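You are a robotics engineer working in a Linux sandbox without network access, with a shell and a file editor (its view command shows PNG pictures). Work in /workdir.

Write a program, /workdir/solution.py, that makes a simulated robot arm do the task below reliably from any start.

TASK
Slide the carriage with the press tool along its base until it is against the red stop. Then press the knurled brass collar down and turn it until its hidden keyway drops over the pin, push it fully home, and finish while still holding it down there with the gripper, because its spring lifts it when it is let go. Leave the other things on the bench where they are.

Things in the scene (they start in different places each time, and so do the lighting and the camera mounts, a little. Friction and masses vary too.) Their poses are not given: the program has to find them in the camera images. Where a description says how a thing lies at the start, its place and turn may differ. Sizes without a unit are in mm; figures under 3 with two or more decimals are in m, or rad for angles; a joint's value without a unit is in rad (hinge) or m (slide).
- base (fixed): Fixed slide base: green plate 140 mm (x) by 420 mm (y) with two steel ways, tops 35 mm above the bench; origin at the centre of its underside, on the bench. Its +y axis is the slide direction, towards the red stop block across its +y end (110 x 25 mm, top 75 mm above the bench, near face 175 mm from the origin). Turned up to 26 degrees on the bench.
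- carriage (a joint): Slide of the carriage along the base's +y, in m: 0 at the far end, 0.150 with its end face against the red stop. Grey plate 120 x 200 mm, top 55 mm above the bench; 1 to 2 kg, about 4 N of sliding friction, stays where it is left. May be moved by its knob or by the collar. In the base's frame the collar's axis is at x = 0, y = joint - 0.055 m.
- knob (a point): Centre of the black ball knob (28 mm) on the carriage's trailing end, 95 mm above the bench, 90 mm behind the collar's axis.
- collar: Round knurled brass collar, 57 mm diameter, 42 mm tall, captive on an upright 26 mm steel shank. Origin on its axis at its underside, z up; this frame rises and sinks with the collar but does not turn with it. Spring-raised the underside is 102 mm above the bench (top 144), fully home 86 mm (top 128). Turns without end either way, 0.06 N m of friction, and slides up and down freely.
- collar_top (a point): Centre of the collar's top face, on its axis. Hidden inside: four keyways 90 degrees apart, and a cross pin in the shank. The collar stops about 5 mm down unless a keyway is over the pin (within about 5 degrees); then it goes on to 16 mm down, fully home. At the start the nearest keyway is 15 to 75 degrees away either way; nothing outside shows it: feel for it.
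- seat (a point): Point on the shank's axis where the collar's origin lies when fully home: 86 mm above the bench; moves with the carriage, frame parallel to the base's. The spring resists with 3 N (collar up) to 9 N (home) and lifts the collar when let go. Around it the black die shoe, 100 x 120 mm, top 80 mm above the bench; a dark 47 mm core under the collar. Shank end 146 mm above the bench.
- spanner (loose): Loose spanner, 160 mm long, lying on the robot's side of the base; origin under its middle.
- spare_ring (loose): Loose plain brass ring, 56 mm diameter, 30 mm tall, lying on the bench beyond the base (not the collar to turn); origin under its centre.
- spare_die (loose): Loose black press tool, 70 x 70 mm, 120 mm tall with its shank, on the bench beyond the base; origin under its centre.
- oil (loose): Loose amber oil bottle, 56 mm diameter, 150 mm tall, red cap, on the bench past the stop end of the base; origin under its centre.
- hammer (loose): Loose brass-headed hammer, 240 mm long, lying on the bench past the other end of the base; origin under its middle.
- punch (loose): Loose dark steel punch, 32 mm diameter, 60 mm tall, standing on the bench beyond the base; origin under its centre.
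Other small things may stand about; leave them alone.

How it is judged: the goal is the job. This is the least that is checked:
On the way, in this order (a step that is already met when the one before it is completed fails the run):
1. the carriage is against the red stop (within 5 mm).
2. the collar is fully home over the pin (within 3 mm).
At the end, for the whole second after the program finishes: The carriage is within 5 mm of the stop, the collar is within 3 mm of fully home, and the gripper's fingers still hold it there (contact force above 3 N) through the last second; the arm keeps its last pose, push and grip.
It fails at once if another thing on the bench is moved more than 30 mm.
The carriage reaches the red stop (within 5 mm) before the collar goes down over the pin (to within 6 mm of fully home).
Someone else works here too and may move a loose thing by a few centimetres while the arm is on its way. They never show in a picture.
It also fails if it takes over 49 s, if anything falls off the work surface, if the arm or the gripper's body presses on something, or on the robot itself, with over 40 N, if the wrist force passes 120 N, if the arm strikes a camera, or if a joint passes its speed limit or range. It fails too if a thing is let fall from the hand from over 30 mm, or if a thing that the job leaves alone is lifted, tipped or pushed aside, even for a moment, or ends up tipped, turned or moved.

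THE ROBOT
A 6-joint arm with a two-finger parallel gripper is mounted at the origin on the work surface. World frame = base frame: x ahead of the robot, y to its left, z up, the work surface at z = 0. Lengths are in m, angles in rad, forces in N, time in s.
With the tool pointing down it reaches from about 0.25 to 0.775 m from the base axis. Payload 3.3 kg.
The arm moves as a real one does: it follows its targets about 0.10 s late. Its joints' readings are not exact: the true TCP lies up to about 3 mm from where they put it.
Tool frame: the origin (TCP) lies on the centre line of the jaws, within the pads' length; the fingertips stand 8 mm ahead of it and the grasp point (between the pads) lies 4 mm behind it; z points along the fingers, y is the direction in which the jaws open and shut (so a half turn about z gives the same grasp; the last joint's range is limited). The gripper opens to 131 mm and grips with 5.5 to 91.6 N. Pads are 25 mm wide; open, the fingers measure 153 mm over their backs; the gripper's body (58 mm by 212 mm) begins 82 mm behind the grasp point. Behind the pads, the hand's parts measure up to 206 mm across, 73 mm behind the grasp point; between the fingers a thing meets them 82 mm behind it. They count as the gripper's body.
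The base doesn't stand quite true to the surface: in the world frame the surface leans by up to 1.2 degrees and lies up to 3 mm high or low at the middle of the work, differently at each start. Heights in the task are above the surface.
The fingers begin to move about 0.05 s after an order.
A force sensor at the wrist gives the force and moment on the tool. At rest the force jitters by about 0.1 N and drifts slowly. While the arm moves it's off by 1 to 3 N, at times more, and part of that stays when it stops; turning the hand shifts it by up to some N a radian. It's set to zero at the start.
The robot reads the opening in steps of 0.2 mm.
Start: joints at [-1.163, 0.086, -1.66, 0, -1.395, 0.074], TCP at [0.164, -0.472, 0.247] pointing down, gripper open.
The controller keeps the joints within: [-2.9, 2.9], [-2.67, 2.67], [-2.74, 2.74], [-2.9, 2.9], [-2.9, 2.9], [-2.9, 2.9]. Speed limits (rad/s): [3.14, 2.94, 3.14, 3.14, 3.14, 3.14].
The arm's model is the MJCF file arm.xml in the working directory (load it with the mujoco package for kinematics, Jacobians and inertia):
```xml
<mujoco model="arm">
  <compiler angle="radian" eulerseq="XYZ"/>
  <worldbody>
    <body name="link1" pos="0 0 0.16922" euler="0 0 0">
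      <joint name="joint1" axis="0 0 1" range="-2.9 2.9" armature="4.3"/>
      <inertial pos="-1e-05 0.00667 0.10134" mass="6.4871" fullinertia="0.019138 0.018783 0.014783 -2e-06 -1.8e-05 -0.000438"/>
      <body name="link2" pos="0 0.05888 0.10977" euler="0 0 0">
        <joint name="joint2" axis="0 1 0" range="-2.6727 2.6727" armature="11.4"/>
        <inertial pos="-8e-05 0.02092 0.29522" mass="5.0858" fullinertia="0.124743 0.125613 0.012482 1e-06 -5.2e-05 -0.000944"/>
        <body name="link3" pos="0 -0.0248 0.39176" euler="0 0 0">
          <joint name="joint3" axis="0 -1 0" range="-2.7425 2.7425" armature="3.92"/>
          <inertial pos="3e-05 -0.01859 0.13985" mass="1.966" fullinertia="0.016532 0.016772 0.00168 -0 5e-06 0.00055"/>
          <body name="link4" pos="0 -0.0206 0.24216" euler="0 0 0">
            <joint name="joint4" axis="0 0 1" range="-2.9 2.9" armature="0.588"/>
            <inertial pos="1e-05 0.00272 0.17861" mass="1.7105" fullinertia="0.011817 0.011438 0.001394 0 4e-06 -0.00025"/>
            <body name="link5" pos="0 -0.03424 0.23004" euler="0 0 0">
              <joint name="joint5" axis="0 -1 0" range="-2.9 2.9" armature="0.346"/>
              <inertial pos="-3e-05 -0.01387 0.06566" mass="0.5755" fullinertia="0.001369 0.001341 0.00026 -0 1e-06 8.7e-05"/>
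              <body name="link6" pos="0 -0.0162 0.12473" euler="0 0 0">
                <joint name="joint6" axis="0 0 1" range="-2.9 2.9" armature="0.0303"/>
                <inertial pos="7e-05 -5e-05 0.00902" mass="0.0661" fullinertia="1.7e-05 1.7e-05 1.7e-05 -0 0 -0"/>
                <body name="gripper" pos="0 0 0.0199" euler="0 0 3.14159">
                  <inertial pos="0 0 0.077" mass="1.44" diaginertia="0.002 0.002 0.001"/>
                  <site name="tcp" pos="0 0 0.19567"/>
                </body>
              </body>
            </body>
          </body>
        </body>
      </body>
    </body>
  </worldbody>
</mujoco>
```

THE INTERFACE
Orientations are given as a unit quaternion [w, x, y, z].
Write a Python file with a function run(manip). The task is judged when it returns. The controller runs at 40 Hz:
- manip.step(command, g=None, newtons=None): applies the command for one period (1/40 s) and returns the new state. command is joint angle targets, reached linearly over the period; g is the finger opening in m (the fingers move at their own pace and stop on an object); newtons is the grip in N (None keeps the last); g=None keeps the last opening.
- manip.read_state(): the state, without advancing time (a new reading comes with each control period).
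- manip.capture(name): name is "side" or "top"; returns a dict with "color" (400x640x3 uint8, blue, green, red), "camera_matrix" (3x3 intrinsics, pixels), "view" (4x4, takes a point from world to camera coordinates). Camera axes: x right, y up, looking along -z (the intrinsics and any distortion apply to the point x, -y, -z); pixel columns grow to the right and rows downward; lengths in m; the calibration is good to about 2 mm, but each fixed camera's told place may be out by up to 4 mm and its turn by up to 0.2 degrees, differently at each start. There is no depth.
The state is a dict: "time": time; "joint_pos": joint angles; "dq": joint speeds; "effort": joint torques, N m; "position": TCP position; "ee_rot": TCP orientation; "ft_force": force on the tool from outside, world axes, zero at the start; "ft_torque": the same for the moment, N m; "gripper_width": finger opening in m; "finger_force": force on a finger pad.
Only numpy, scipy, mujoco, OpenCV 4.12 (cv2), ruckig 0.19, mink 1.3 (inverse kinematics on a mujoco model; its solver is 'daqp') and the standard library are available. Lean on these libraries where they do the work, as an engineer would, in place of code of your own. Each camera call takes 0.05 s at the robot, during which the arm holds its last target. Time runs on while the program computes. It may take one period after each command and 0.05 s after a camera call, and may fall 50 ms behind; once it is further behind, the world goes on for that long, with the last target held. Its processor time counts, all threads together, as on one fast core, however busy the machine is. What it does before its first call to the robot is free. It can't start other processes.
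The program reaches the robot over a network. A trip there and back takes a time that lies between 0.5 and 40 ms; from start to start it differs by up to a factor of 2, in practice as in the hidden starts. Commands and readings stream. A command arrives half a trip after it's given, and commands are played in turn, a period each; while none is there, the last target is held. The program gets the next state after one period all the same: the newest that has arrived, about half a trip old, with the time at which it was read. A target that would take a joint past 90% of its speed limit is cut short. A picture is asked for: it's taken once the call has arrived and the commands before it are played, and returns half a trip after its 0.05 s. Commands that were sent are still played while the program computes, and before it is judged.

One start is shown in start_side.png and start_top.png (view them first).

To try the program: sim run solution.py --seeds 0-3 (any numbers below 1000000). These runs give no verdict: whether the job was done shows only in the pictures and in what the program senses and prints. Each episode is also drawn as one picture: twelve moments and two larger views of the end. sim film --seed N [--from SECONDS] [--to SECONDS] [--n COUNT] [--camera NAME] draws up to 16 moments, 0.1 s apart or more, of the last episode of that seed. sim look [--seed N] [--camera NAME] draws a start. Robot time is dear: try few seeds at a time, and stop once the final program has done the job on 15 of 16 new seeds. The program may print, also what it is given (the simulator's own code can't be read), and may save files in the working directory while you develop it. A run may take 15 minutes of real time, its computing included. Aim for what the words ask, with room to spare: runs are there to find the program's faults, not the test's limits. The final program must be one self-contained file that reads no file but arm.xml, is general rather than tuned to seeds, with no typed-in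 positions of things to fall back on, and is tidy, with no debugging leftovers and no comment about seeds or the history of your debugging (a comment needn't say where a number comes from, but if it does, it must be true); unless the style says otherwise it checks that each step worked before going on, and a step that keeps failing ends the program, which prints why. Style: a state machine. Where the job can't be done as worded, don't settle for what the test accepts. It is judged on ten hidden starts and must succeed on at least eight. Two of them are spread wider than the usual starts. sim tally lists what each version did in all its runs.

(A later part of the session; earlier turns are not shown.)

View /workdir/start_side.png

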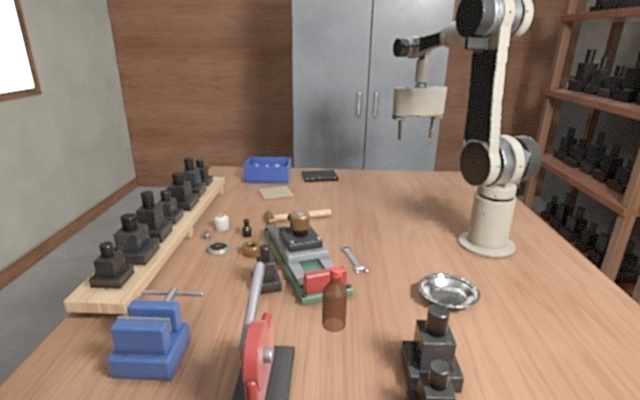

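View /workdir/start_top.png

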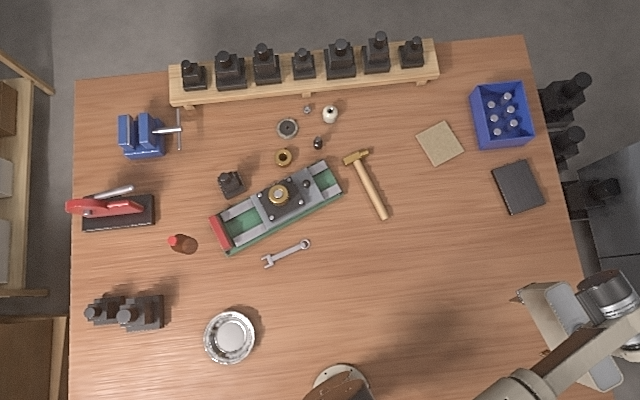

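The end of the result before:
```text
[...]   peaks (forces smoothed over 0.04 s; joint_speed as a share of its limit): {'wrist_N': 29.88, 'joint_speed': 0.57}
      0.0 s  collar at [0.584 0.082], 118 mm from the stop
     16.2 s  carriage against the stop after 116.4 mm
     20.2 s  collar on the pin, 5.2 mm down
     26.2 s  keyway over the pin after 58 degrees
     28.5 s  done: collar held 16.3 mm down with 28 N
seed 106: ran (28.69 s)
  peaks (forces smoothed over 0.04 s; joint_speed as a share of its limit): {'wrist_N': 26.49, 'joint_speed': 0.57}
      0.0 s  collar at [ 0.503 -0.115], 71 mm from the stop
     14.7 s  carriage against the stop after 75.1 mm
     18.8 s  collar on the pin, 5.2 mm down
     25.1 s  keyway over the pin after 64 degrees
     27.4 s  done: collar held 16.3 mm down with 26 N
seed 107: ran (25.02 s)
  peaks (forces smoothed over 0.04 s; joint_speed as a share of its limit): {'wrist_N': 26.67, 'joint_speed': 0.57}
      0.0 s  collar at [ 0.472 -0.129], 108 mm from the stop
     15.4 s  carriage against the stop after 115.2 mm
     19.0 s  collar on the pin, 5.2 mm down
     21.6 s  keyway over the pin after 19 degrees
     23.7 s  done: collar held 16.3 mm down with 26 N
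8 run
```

```bash
cd /workdir; sim run solution.py --seeds 108-115 | grep -v -e printed; sim tally; python - <<'E'
import cv2,glob,numpy as np,os
fs=[max(glob.glob(f'pics/film_*_{s}.png'),key=os.path.getmtime) for s in range(100,116)]
ims=[]
for s,f in zip(range(100,116),fs):
    im=cv2.imread(f); a=np.hstack([im[675+100:675+370,100:400],im[675+150:675+420,600+150:600+450]]); cv2.putText(a,str(s),(5,20),0,.7,(0,255,255),2); ims.append(a)
ims+= [ims[0]*0]*2
cv2.imwrite('ends.png',np.vstack([np.hstack(ims[r*3:r*3+3]) for r in range(6)]))
E
```

View /workdir/ends.png

```bash
cd /workdir; cat solution.py
```

```text
seed 108: ran (30.04 s)
  peaks (forces smoothed over 0.04 s; joint_speed as a share of its limit): {'wrist_N': 26.57, 'joint_speed': 0.57}
      0.0 s  collar at [ 0.527 -0.097], 131 mm from the stop
     16.3 s  carriage against the stop after 134.4 mm
     20.0 s  collar on the pin, 5.1 mm down
     26.5 s  keyway over the pin after 67 degrees
     28.7 s  done: collar held 16.3 mm down with 25 N
seed 109: ran (29.07 s)
  peaks (forces smoothed over 0.04 s; joint_speed as a share of its limit): {'wrist_N': 29.11, 'joint_speed': 0.57}
      0.0 s  collar at [0.54  0.033], 100 mm from the stop
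     15.6 s  carriage against the stop after 109.7 mm
     19.5 s  collar on the pin, 5.1 mm down
     25.4 s  keyway over the pin after 61 degrees
     27.8 s  done: collar held 16.3 mm down with 28 N
seed 110: ran (27.19 s)
  peaks (forces smoothed over 0.04 s; joint_speed as a share of its limit): {'wrist_N': 25.24, 'joint_speed': 0.57}
      0.0 s  collar at [0.456 0.045], 129 mm from the stop
     17.0 s  carriage against the stop after 131.3 mm
     21.2 s  collar on the pin, 5.2 mm down
     23.8 s  keyway over the pin after 20 degrees
     25.9 s  done: collar held 16.3 mm down with 24 N
seed 111: ran (25.2 s)
  peaks (forces smoothed over 0.04 s; joint_speed as a share of its limit): {'wrist_N': 27.99, 'joint_speed': 0.57}
      0.0 s  collar at [ 0.574 -0.135], 86 mm from the stop
     15.1 s  carriage against the stop after 95.1 mm
     18.9 s  collar on the pin, 5.2 mm down
     21.6 s  keyway over the pin after 20 degrees
     23.9 s  done: collar held 16.3 mm down with 27 N
seed 112: ran (27.52 s)
  peaks (forces smoothed over 0.04 s; joint_speed as a share of its limit): {'wrist_N': 27.68, 'joint_speed': 0.57}
      0.0 s  collar at [ 0.46  -0.085], 143 mm from the stop
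     15.7 s  carriage against the stop after 141.4 mm
     19.5 s  collar on the pin, 5.1 mm down
     24.1 s  keyway over the pin after 43 degrees
     26.2 s  done: collar held 16.2 mm down with 25 N
seed 113: ran (24.57 s)
  peaks (forces smoothed over 0.04 s; joint_speed as a share of its limit): {'wrist_N': 29.0, 'joint_speed': 0.57}
      0.0 s  collar at [ 0.584 -0.056], 115 mm from the stop
     15.0 s  carriage against the stop after 113.5 mm
     18.7 s  collar on the pin, 5.2 mm down
     20.9 s  keyway over the pin after 14 degrees
     23.3 s  done: collar held 16.3 mm down with 28 N
seed 114: ran (28.74 s)
  peaks (forces smoothed over 0.04 s; joint_speed as a share of its limit): {'wrist_N': 28.93, 'joint_speed': 0.57}
      0.0 s  collar at [ 0.608 -0.117], 98 mm from the stop
     16.2 s  carriage against the stop after 106.6 mm
     19.9 s  collar on the pin, 5.2 mm down
     25.0 s  keyway over the pin after 49 degrees
     27.4 s  done: collar held 16.4 mm down with 27 N
seed 115: ran (29.87 s)
  peaks (forces smoothed over 0.04 s; joint_speed as a share of its limit): {'wrist_N': 26.24, 'joint_speed': 0.57}
      0.0 s  collar at [0.491 0.018], 149 mm from the stop
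     15.9 s  carriage against the stop after 149.2 mm
     20.0 s  collar on the pin, 5.2 mm down
     26.4 s  keyway over the pin after 64 degrees
     28.6 s  done: collar held 16.4 mm down with 25 N
seed 108 drawn, picture: /workdir/pics/film_40_108.png
seed 109 drawn, picture: /workdir/pics/film_40_109.png
seed 110 drawn, picture: /workdir/pics/film_40_110.png
seed 111 drawn, picture: /workdir/pics/film_40_111.png
seed 112 drawn, picture: /workdir/pics/film_40_112.png
seed 113 drawn, picture: /workdir/pics/film_40_113.png
seed 114 drawn, picture: /workdir/pics/film_40_114.png
seed 115 drawn, picture: /workdir/pics/film_40_115.png
8 run
version 1, grab.py: 2 runs, on seeds 0-1; peak wrist force 0 N, highest fall 0 mm, largest shift of a thing to be left alone 0 mm
version 2, grab.py: 12 runs, on seeds 2-13; peak wrist force 0 N, highest fall 0 mm, largest shift of a thing to be left alone 0 mm
version 3, exp.py: 1 runs, on seeds 0; peak wrist force 22 N, highest fall 0 mm, largest shift of a thing to be left alone 0 mm
version 4, exp.py: 2 runs, on seeds 0-1; peak wrist force 1 N, highest fall 0 mm, largest shift of a thing to be left alone 0 mm
version 5, dev.py: 2 runs, on seeds 0-1; peak wrist force 46 N, highest fall 0 mm, largest shift of a thing to be left alone 0 mm
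version 6, dev.py: 3 runs, on seeds 0-2; peak wrist force 29 N, highest fall 0 mm, largest shift of a thing to be left alone 0 mm
version 7, dev.py: 2 runs, on seeds 0-1; peak wrist force 57 N, highest fall 0 mm, largest shift of a thing to be left alone 0 mm
version 8, solution.py as it stands: 16 runs, on seeds 100-115; peak wrist force 30 N, highest fall 0 mm, largest shift of a thing to be left alone 0 mm
```

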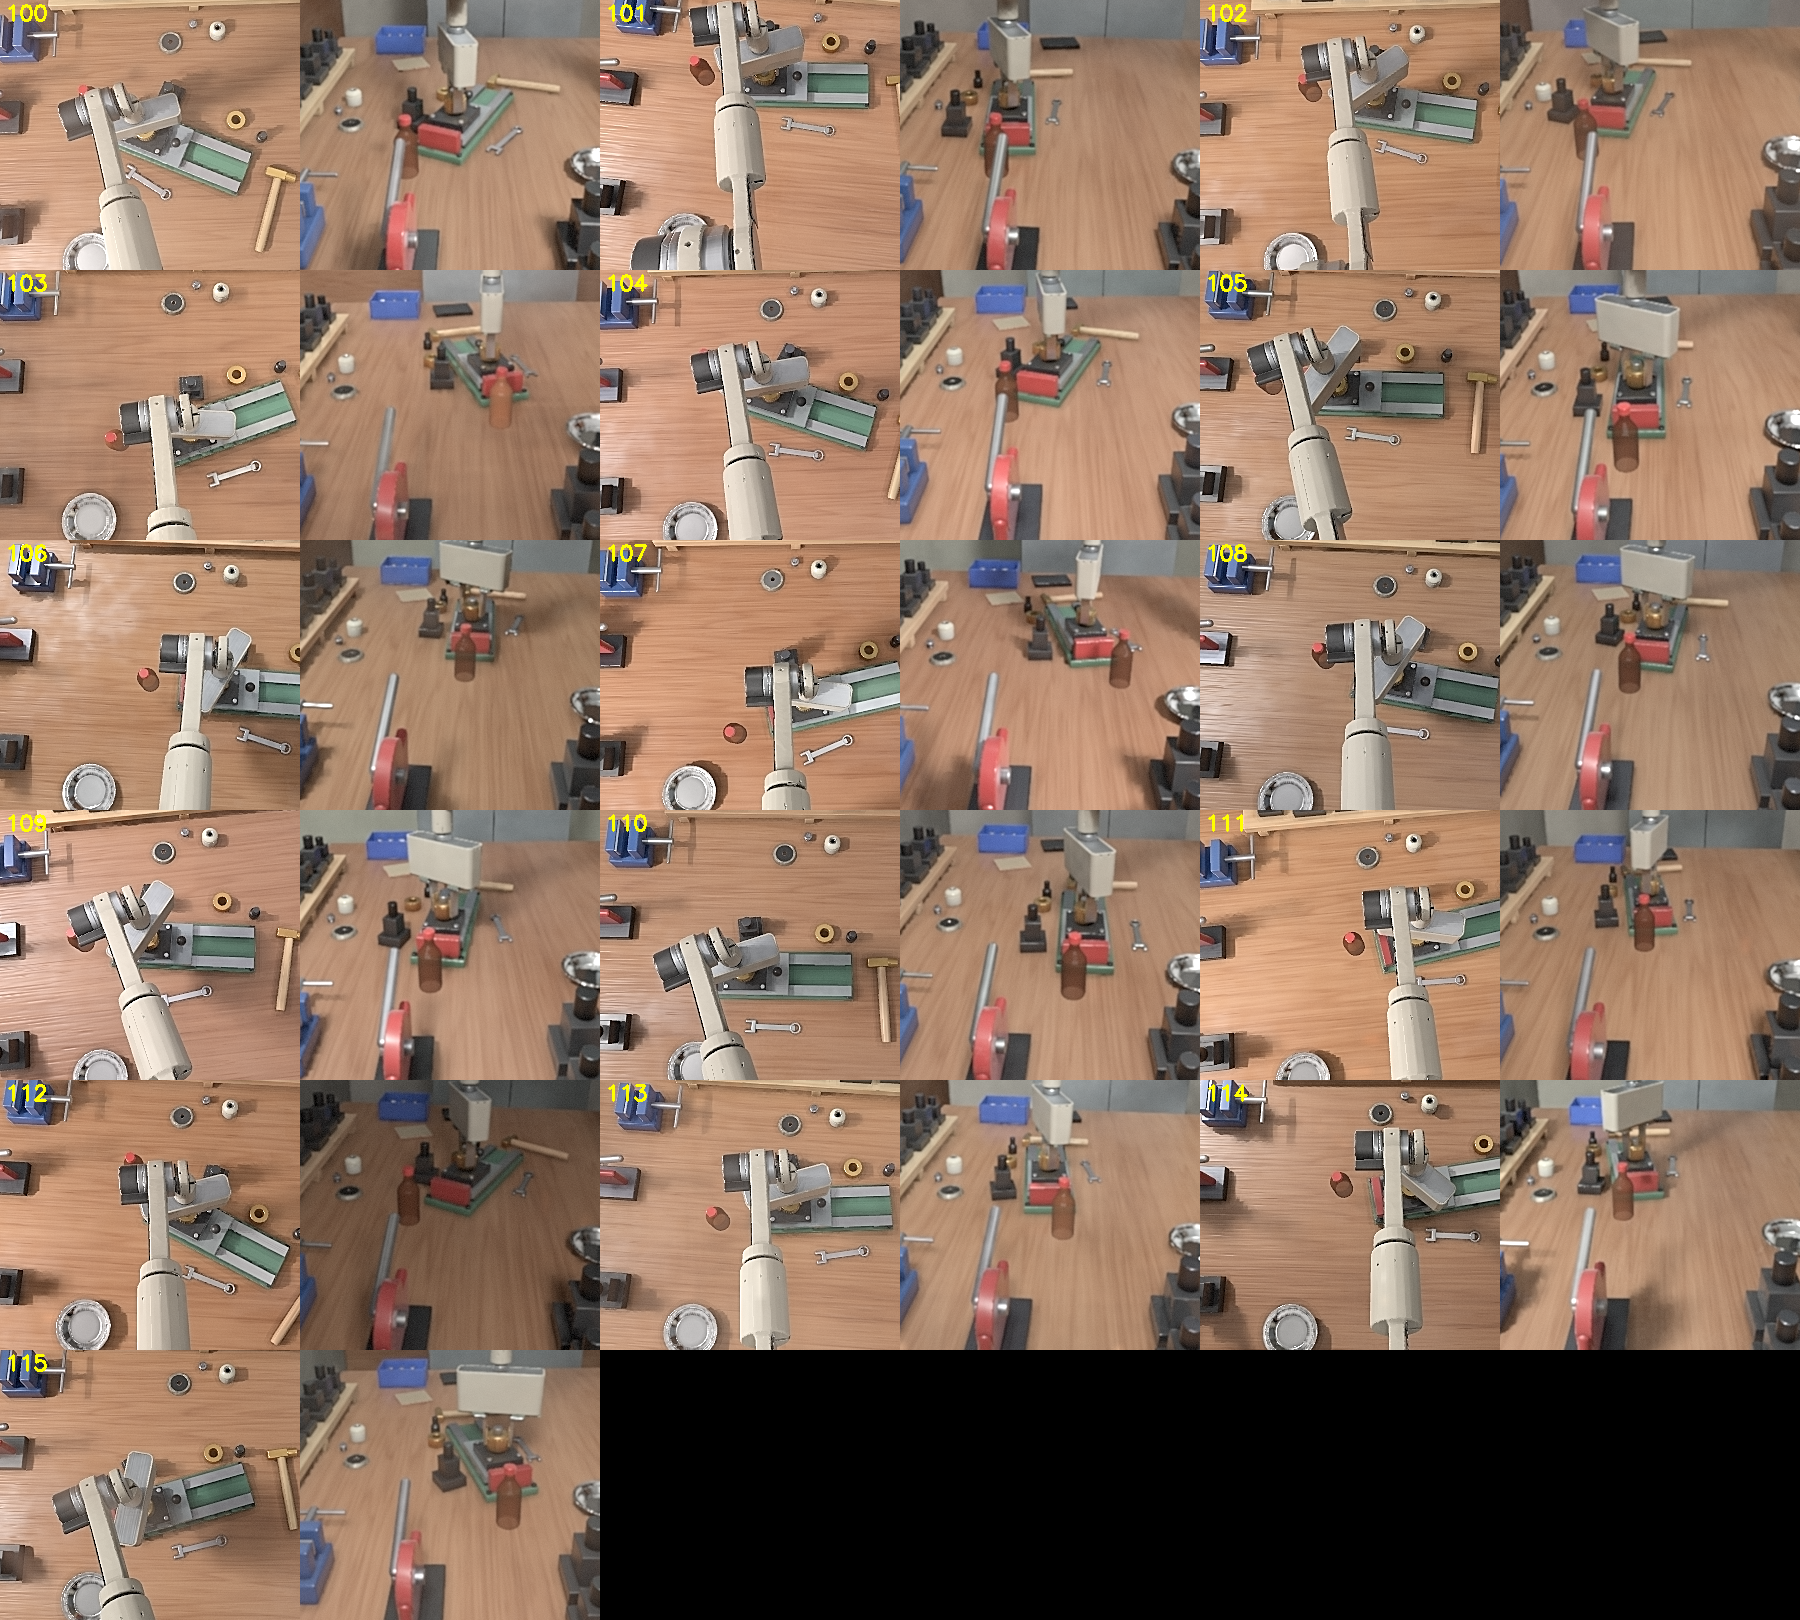

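```text
"""Slide the carriage to its stop, then press and turn the collar until it is home, and hold it.

The top camera gives the collar and the slide's heading; the rest is done by feel, as a state machine:

    LOOK -> APPROACH -> CENTRE -> SLIDE -> PRESS -> TURN -> SEAT -> HOLD

Every state checks its own result. A failed state falls back as `Job.states` says, and one that keeps
failing ends the program. Units are m, rad, N and s.
"""
from collections import Counter, deque
from dataclasses import dataclass

import cv2
import mink
import mujoco
import numpy as np
import ruckig

# The fixture; heights are above the bench.
COLLAR_DIAMETER = 0.057
SHANK_DIAMETER = 0.026
COLLAR_TOP = 0.144
STOP_LENGTH = 0.110
STOP_HEIGHT = 0.060         # middle of the part of the stop that shows from above
WAYS_TOP = 0.035
STROKE = 0.150
COLLAR_TO_STOP = 0.0925     # collar's axis to the stop's middle, with the carriage against the stop
PIN_DEPTH = 0.005
PAST_PIN_DEPTH = 0.010      # only reached with the pin in a keyway
HOME_DEPTH = 0.016

# The grasp.
HOVER_HEIGHT = COLLAR_TOP + 0.08
GRASP_HEIGHT = COLLAR_TOP - 0.02
OPEN = 0.092                # clears the collar, yet keeps the fingers over the die shoe
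SHUT = 0.045
PINCH_FORCE = 8.0
GRIP_FORCE = 55.0

# Working by feel.
YIELD = 0.0004              # m/s of give per N of force error
YIELD_YAW = 0.3             # rad/s of give per N m
FLOAT_FORCE = 4.0           # floats the collar on its spring, between its top and the pin
STOP_FORCE = 18.0           # well above the carriage's friction: it has met the stop
LEAN_FORCE = 8.0            # keeps the carriage against the stop
SPRING_FORCE = 9.0          # the most the spring alone pushes back with
PRESS_FORCE = 16.0
HOME_FORCE = 22.0
KEY_TORQUE = 0.4            # well above the collar's friction: the pin bears on a keyway's side
FORCE_LIMIT = 60.0
SLIDE_SPEED = 0.04
CREEP_SPEED = 0.01
SINK_SPEED = 0.004
TURN_SPEED = np.radians(12)
SWEEP = np.radians(105)     # more than the keyways' spacing

DT = 1 / 40
TIME_LIMIT = 47.5
ATTEMPTS = 3
UP = np.array([0.0, 0.0, 1.0])


class StepFailed(Exception):
    """A step's own check did not pass."""


class OutOfTime(Exception):
    """The time for the job is spent."""


def heading(angle):
    """Horizontal unit vector at an angle from the world's x axis."""
    return np.array([np.cos(angle), np.sin(angle), 0.0])


def ticks(seconds):
    return range(round(seconds / DT))


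# ---------------------------------------------------------------- vision

class Plan:
    """A picture redrawn as a scale map of a horizontal plane; columns run along `angle`."""
    CELL = 0.002

    def __init__(self, shot, height, centre, size, angle=0.0):
        cols, rows = (round(side / self.CELL) for side in size)
        u, v = heading(angle) * self.CELL, heading(angle + np.pi / 2) * self.CELL
        corner = np.array([centre[0], centre[1], height]) - u * cols / 2 - v * rows / 2
        self.to_world = np.column_stack([u, v, corner])
        project = shot["camera_matrix"] @ np.diag([1.0, -1.0, -1.0]) @ shot["view"][:3]
        self.image = cv2.warpPerspective(
            shot["color"], project @ np.vstack([self.to_world, [0, 0, 1]]), (cols, rows),
            flags=cv2.INTER_LINEAR | cv2.WARP_INVERSE_MAP).astype(np.float32)

    def point(self, col, row):
        return self.to_world @ [col, row, 1.0]

    def tint(self, blue, green, red):
        """A weighted sum of the colour channels as a share of the brightness, less that of the bench."""
        smooth = cv2.GaussianBlur(self.image, (0, 0), 1.0)
        share = smooth @ np.float32([blue, green, red]) / (smooth.sum(axis=2) + 15)
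        return share - np.median(share)


@dataclass
class Fixture:
    collar: np.ndarray      # centre of the collar's top face
    angle: float            # heading of the slide, towards the stop
    travel: float           # what is left of the stroke


def find_base(shot):
    """Rough middle of the base: where the green patches within the arm's reach lie thickest."""
    plan = Plan(shot, WAYS_TOP, (0.5, 0.0), (0.9, 1.4))
    glare = plan.image[..., 2] > 235    # wood whose red channel clips would pass for green
    green = (plan.tint(-1, 2, -1) > 0.07) & (plan.tint(0, 1, -1) > 0.10) & ~glare
    green = cv2.morphologyEx(green.astype(np.uint8), cv2.MORPH_OPEN, np.ones((5, 5), np.uint8))
    if green.sum() * Plan.CELL ** 2 < 0.002:
        raise StepFailed("no green base in the picture")
    span = round(0.45 / Plan.CELL)
    density = cv2.blur(green.astype(np.float32), (span, span), borderType=cv2.BORDER_CONSTANT)
    rows, cols = np.nonzero(density > 0.9 * density.max())
    return plan.point(cols.mean(), rows.mean())


def find_stops(shot, base):
    """Red bars of the stop's size near the base, as (centre, unit normal)."""
    plan = Plan(shot, STOP_HEIGHT, base, (0.7, 0.8))
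    redness = plan.tint(1, -2, 1)
    stops = []
    for threshold in (0.14, 0.10, 0.07, 0.05):
        red = (redness > threshold).astype(np.uint8)
        for contour in cv2.findContours(red, cv2.RETR_EXTERNAL, cv2.CHAIN_APPROX_SIMPLE)[0]:
            centre, (a, b), degrees = cv2.minAreaRect(contour)
            length, width = max(a, b) * Plan.CELL, min(a, b) * Plan.CELL
            middle = plan.point(*centre)
            known = any(np.linalg.norm(middle - other) < 0.03 for other, _ in stops)
            if not known and -0.01 < length - STOP_LENGTH < 0.035 and 0.018 < width < 0.055:
                stops.append((middle, heading(np.radians(degrees + (90 if a > b else 0)))))
    return stops


def find_collars(shot, base):
    """Centres of yellow rings of the collar's size near the base, best match first."""
    plan = Plan(shot, COLLAR_TOP, base, (0.6, 0.7))
    yellow = np.maximum(plan.image[..., 1] - plan.image[..., 0], 0.0)
    outer, inner = COLLAR_DIAMETER / 2, SHANK_DIAMETER / 2
    half = round(1.6 * outer / Plan.CELL)
    radius = np.hypot(*np.mgrid[-half:half + 1, -half:half + 1]) * Plan.CELL
    ring = ((radius > inner) & (radius < outer)).astype(np.float32)
    score = cv2.matchTemplate(yellow, cv2.GaussianBlur(ring, (0, 0), 1.0), cv2.TM_CCOEFF_NORMED)
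    peaks = (score > 0.5) & (score == cv2.dilate(score, np.ones((15, 15), np.uint8)))
    best_first = np.argwhere(peaks)[np.argsort(-score[peaks])]
    return [plan.point(col + half, row + half) for row, col in best_first]


def refine_heading(shot, stop, angle):
    """The heading near `angle` along which the base's long edges line up best."""
    def sharpness(trial):
        plan = Plan(shot, WAYS_TOP, stop - 0.2 * heading(angle), (0.38, 0.17), trial)
        return np.square(np.diff(plan.image.mean(axis=1), axis=0)).sum()
    coarse = max(angle + np.radians(np.arange(-15, 16)), key=sharpness)
    return max(coarse + np.radians(np.linspace(-1, 1, 11)), key=sharpness)


def find_fixture(shot):
    """The best collar that stands on the centre line in front of a stop, within the carriage's stroke."""
    base = find_base(shot)
    stops = []
    for stop, normal in find_stops(shot, base):
        outwards = normal * np.sign(normal @ (stop - base))
        stops.append((stop, refine_heading(shot, stop, np.arctan2(outwards[1], outwards[0]))))
    for collar in find_collars(shot, base):
        for stop, angle in stops:
            travel = (stop - collar) @ heading(angle) - COLLAR_TO_STOP
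            aside = (stop - collar) @ heading(angle + np.pi / 2)
            if -0.015 < travel < STROKE + 0.02 and abs(aside) < 0.02:
                return Fixture(collar, angle, travel)
    raise StepFailed("no collar in line with a red stop in the picture")


# ---------------------------------------------------------------- arm

def trajectory(start, goal, speed, acceleration):
    """Points one period apart on a jerk-limited move from rest to rest."""
    request = ruckig.InputParameter(len(start))
    request.current_position, request.target_position = list(start), list(goal)
    request.max_velocity, request.max_acceleration = list(speed), list(acceleration)
    request.max_jerk = [8 * a for a in acceleration]
    request.synchronization = ruckig.Synchronization.Phase
    path = ruckig.Trajectory(len(start))
    ruckig.Ruckig(len(start)).calculate(request, path)
    for time in np.arange(DT, path.duration + DT, DT):
        yield np.array(path.at_time(min(time, path.duration))[0])


class Arm:
    """The arm with its tool pointing down. `target` and `yaw` (of the tool's x axis) are as commanded."""

    def __init__(self, manip):
        self.manip = manip
        self.configuration = mink.Configuration(mujoco.MjModel.from_xml_path("arm.xml"))
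        self.task = mink.FrameTask("tcp", "site", position_cost=1.0, orientation_cost=1.0)
        self.state = manip.read_state()
        self.joints = np.array(self.state["joint_pos"])
        self.target, self.yaw = self.position, self.measured_yaw
        self.opening, self.grip = OPEN, PINCH_FORCE
        self.recent = deque([self.state], maxlen=len(ticks(0.4)))
        self.unloaded = [(self.yaw, 0j)]
        self.zero_yaw, self.zero_force, self.zero_torque, self.swing = self.yaw, np.zeros(3), 0.0, 0j

    @property
    def position(self):
        return np.array(self.state["position"])

    @property
    def measured_yaw(self):
        return self.state["joint_pos"][0] - self.state["joint_pos"][5]

    @property
    def force(self):
        """Force on the tool, less the sensor's offset at the present yaw."""
        shift = self.swing * (np.exp(1j * self.measured_yaw) - np.exp(1j * self.zero_yaw))
        return self.state["ft_force"] - self.zero_force - [shift.real, shift.imag, 0.0]

    @property
    def torque(self):
        """Moment on the tool about the vertical."""
        return self.state["ft_torque"][2] - self.zero_torque

    def still(self, direction):
        """Whether the tool has lately stood still along a direction."""
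        return np.ptp([state["position"] @ direction for state in self.recent]) < 0.0003

    def tare(self):
        """Zero the unloaded sensor, and fit the part of its offset that swings round with the hand."""
        self.wait(0.5)
        settled = list(self.recent)[-6:]
        self.zero_yaw = self.measured_yaw
        self.zero_force = np.mean([state["ft_force"] for state in settled], axis=0)
        self.zero_torque = np.mean([state["ft_torque"][2] for state in settled])
        self.unloaded.append((self.zero_yaw, complex(*self.zero_force[:2])))
        basis = np.array([[1.0, np.exp(1j * yaw)] for yaw, _ in self.unloaded])
        offsets = np.array([offset for _, offset in self.unloaded])
        self.swing = np.linalg.lstsq(basis, offsets, rcond=0.1)[0][1]

    def solve(self, position, yaw, joints, iterations=2, damping=1e-6):
        rotation = mink.SO3.from_z_radians(yaw) @ mink.SO3.from_x_radians(np.pi)
        self.task.set_target(mink.SE3.from_rotation_and_translation(rotation, position))
        self.configuration.update(joints)
        for _ in range(iterations):
            change = mink.solve_ik(self.configuration, [self.task], 1.0, "daqp", damping=damping)
            self.configuration.integrate_inplace(change, 1.0)
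        if np.linalg.norm(self.task.compute_error(self.configuration)) > 0.002:
            raise StepFailed(f"the tool cannot reach {np.round(position, 3)}")
        return self.configuration.q

    def send(self, joints):
        self.joints = joints
        self.state = self.manip.step(joints, self.opening, self.grip)
        self.recent.append(self.state)
        if self.state["time"] > TIME_LIMIT:
            raise OutOfTime

    def wait(self, seconds):
        for _ in ticks(seconds):
            self.send(self.joints)

    def go(self, position, yaw, limit=FORCE_LIMIT):
        """One period's step to a nearby pose."""
        self.send(self.solve(position, yaw, self.joints))
        self.target, self.yaw = position, yaw
        if np.linalg.norm(self.force) > limit:
            raise StepFailed(f"unexpected force of {np.linalg.norm(self.force):.0f} N on the tool")

    def travel(self, position, yaw):
        """Move through joint space to a distant pose."""
        guess = self.joints.copy()
        guess[0] = np.arctan2(position[1], position[0])
        guess[5] = guess[0] - yaw
        goal = self.solve(position, yaw, guess, iterations=30, damping=1e-2)
        for joints in trajectory(self.joints, goal, [1.2] * 5 + [2.0], [2.0] * 5 + [4.0]):
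            self.send(joints)
        self.target, self.yaw = position, yaw

    def move(self, position, yaw, speed=0.1, limit=FORCE_LIMIT):
        """Move in a straight line."""
        start, goal = [*self.target, self.yaw], [*position, yaw]
        for point in trajectory(start, goal, [speed] * 3 + [1.8], [0.4] * 3 + [4.0]):
            self.go(point[:3], point[3], limit)

    def give(self, push):
        """The velocity that brings the force the tool exerts towards `push`."""
        return np.clip(YIELD * (push + self.force), -CREEP_SPEED, CREEP_SPEED)

    def drive(self, velocity, yaw_rate=0.0):
        self.go(self.target + velocity * DT, self.yaw + yaw_rate * DT)


# ---------------------------------------------------------------- the job

def nearest_grasp(yaw, position):
    """Of the yaws that give the same grasp, the one nearest the middle of the last joint's range."""
    bearing = np.arctan2(position[1], position[0])
    return bearing + (yaw - bearing + np.pi / 2) % np.pi - np.pi / 2


class Job:
    """The state machine. Each state is a method that returns the next state's name, or raises StepFailed."""

    def __init__(self, manip):
        self.arm = Arm(manip)
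        self.start_pose = (self.arm.target, self.arm.yaw)
        self.fixture = None
        self.along = None       # unit vector along the slide, towards the stop
        self.at_stop = None     # tool position with the carriage against the stop
        self.raised = None      # tool height with the collar fully raised
        self.states = {         # name: (action, state to fall back to)
            "LOOK": (self.look, "LOOK"),
            "APPROACH": (self.approach, "RETREAT"),
            "CENTRE": (self.centre, "RETREAT"),
            "SLIDE": (self.slide, "RETREAT"),
            "PRESS": (self.press, "PRESS"),
            "TURN": (self.turn, "PRESS"),
            "SEAT": (self.seat, "PRESS"),
            "HOLD": (self.hold, "PRESS"),
            "RETREAT": (self.retreat, "RETREAT"),
        }

    def run(self):
        failures = Counter()
        name = "LOOK"
        while name != "DONE":
            action, fallback = self.states[name]
            try:
                name = action()
            except StepFailed as reason:
                failures[name] += 1
                self.report(f"{name} failed: {reason}")
                if failures[name] == ATTEMPTS:
                    return self.report(f"giving up: {name} failed {ATTEMPTS} times")
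                name = fallback
            except OutOfTime:
                return self.report(f"giving up: out of time in {name}")

    def report(self, message):
        print(f"{self.arm.state['time']:5.1f} s  {message}")

    # ---- helpers

    @property
    def depth(self):
        """How far the collar has been pushed down."""
        return self.raised - self.arm.position[2]

    def grasp(self):
        """Pinch the collar, giving way along the jaws until it is between them, then grip it."""
        arm = self.arm
        arm.tare()
        jaws = heading(arm.yaw + np.pi / 2)
        arm.grip = PINCH_FORCE
        for _ in ticks(5.0):
            arm.opening = max(SHUT, arm.opening - 0.04 * DT)
            arm.drive(jaws * (arm.give(0.0) @ jaws))
            on_collar = abs(arm.state["gripper_width"] - COLLAR_DIAMETER) < 0.003
            if arm.opening == SHUT and on_collar and abs(arm.force @ jaws) < 2.5:
                arm.grip = GRIP_FORCE
                arm.wait(0.2)
                return
        raise StepFailed(f"jaws not centred on the collar (opening {arm.state['gripper_width']:.4f} m)")

    def release(self):
        """Ease off any push, with the collar back up, then open the jaws."""
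        arm = self.arm
        if arm.opening != OPEN:
            rest = arm.position
            if self.raised is not None:
                rest[2] = self.raised
            arm.move(rest, arm.yaw, speed=0.03, limit=np.inf)
        arm.opening = OPEN
        arm.wait(0.3)

    @property
    def support(self):
        """From 0 while only the spring bears the collar, to 1 once it rests on something solid."""
        return np.clip((self.arm.force[2] - SPRING_FORCE) / 4.0, 0.0, 1.0)

    def bear_down(self, force, yaw_rate):
        """One period of pressing on the collar while leaning the carriage on its stop."""
        velocity = self.arm.give(LEAN_FORCE * self.along - force * UP)
        self.arm.drive(velocity - (1.0 - self.support) * SINK_SPEED * UP, yaw_rate)

    def sink_until_firm(self, force):
        """Push the collar down, free to turn, until it stands still under the given force."""
        arm, firm_for = self.arm, 0.0
        for _ in ticks(6.0):
            self.bear_down(force, YIELD_YAW * arm.torque)
            firm_for = firm_for + DT if arm.force[2] > force - 3.0 else 0.0
            if firm_for > 0.4 and arm.still(UP):
                return
        raise StepFailed(f"the collar does not come to rest ({self.depth * 1e3:.1f} mm down)")

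    # ---- states

    def look(self):
        self.fixture = find_fixture(self.arm.manip.capture("top"))
        self.along = heading(self.fixture.angle)
        self.report(f"collar at {np.round(self.fixture.collar[:2], 3)}, "
                    f"{self.fixture.travel * 1e3:.0f} mm from the stop")
        return "APPROACH"

    def approach(self):
        """Lower the open jaws round the collar, set across the slide."""
        arm, (x, y, _) = self.arm, self.fixture.collar
        arm.travel(np.array([x, y, HOVER_HEIGHT]), nearest_grasp(self.fixture.angle, (x, y)))
        arm.tare()
        arm.move(np.array([x, y, GRASP_HEIGHT]), arm.yaw, speed=0.07, limit=15.0)
        return "CENTRE"

    def centre(self):
        """Find the collar's axis by touch: across the slide first, then along it."""
        arm = self.arm
        self.grasp()
        self.release()
        arm.move(arm.target, nearest_grasp(self.fixture.angle + np.pi / 2, arm.target))
        self.grasp()
        return "SLIDE"

    def slide(self):
        """Push the carriage along by the collar until it stops, where the picture said it would."""
        arm, along = self.arm, self.along
        start, speed = arm.position, 0.0
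        while -arm.force @ along < STOP_FORCE:
            left = self.fixture.travel - (arm.position - start) @ along
            if left < -0.02:
                raise StepFailed("the carriage has not met the stop")
            wanted = SLIDE_SPEED if left > 0.025 else CREEP_SPEED
            speed += np.clip(wanted - speed, -0.1 * DT, 0.1 * DT)
            velocity = arm.give(-FLOAT_FORCE * UP)
            arm.drive(velocity + along * (speed - velocity @ along))
        arm.wait(0.5)
        moved = (arm.position - start) @ along
        if moved < self.fixture.travel - 0.02 or not arm.still(along):
            raise StepFailed(f"the carriage met resistance after {moved * 1e3:.0f} mm, short of the stop")
        self.at_stop = arm.position
        self.report(f"carriage against the stop after {moved * 1e3:.1f} mm")
        return "PRESS"

    def press(self):
        """Take a fresh grip on the raised collar, as the zero of its depth, and press it on to the pin."""
        self.release()
        self.grasp()
        self.raised = self.arm.position[2]
        self.sink_until_firm(PRESS_FORCE)
        if self.depth > PAST_PIN_DEPTH:
            return "SEAT"
        if self.depth < PIN_DEPTH / 3:
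            raise StepFailed("the collar does not go down")
        self.report(f"collar on the pin, {self.depth * 1e3:.1f} mm down")
        return "TURN"

    def turn(self):
        """Turn the pressed collar, the way the wrist has more room, until a keyway takes the pin.

        The collar is turned only while the pin bears it, so that it has time to sink into the keyway.
        """
        arm = self.arm
        rate, start = np.copysign(TURN_SPEED, arm.joints[5]), arm.yaw
        for _ in ticks(14.0):
            if self.depth > PAST_PIN_DEPTH:
                self.report(f"keyway over the pin after {np.degrees(abs(arm.yaw - start)):.0f} degrees")
                return "SEAT"
            if abs(arm.yaw - start) > SWEEP:
                break
            if -np.sign(rate) * arm.torque > KEY_TORQUE:    # the keyway's far side: go back, more slowly
                rate *= -0.6
            self.bear_down(PRESS_FORCE, rate * self.support)
        raise StepFailed("no keyway has taken the pin")

    def seat(self):
        self.sink_until_firm(HOME_FORCE)
        self.check_home()
        return "HOLD"

    def hold(self):
        """Keep the last target, as the arm will after the program ends, and see that nothing gives."""
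        self.arm.wait(1.0)
        self.check_home()
        self.report(f"done: collar held {self.depth * 1e3:.1f} mm down with {self.arm.force[2]:.0f} N")
        return "DONE"

    def check_home(self):
        arm = self.arm
        if abs(self.depth - HOME_DEPTH) > 0.0025:
            raise StepFailed(f"the collar is {self.depth * 1e3:.1f} mm down, which is not home")
        if arm.force[2] < PRESS_FORCE or arm.state["finger_force"] < GRIP_FORCE / 2 or not arm.still(UP):
            raise StepFailed("the collar is not held firmly")
        if (self.at_stop - arm.position) @ self.along > 0.003:
            raise StepFailed("the carriage has left the stop")

    def retreat(self):
        """Let go and clear the camera's view."""
        arm = self.arm
        self.release()
        arm.move(np.array([*arm.target[:2], HOVER_HEIGHT]), arm.yaw, limit=np.inf)
        arm.travel(*self.start_pose)
        return "LOOK"


def run(manip):
    Job(manip).run()
```

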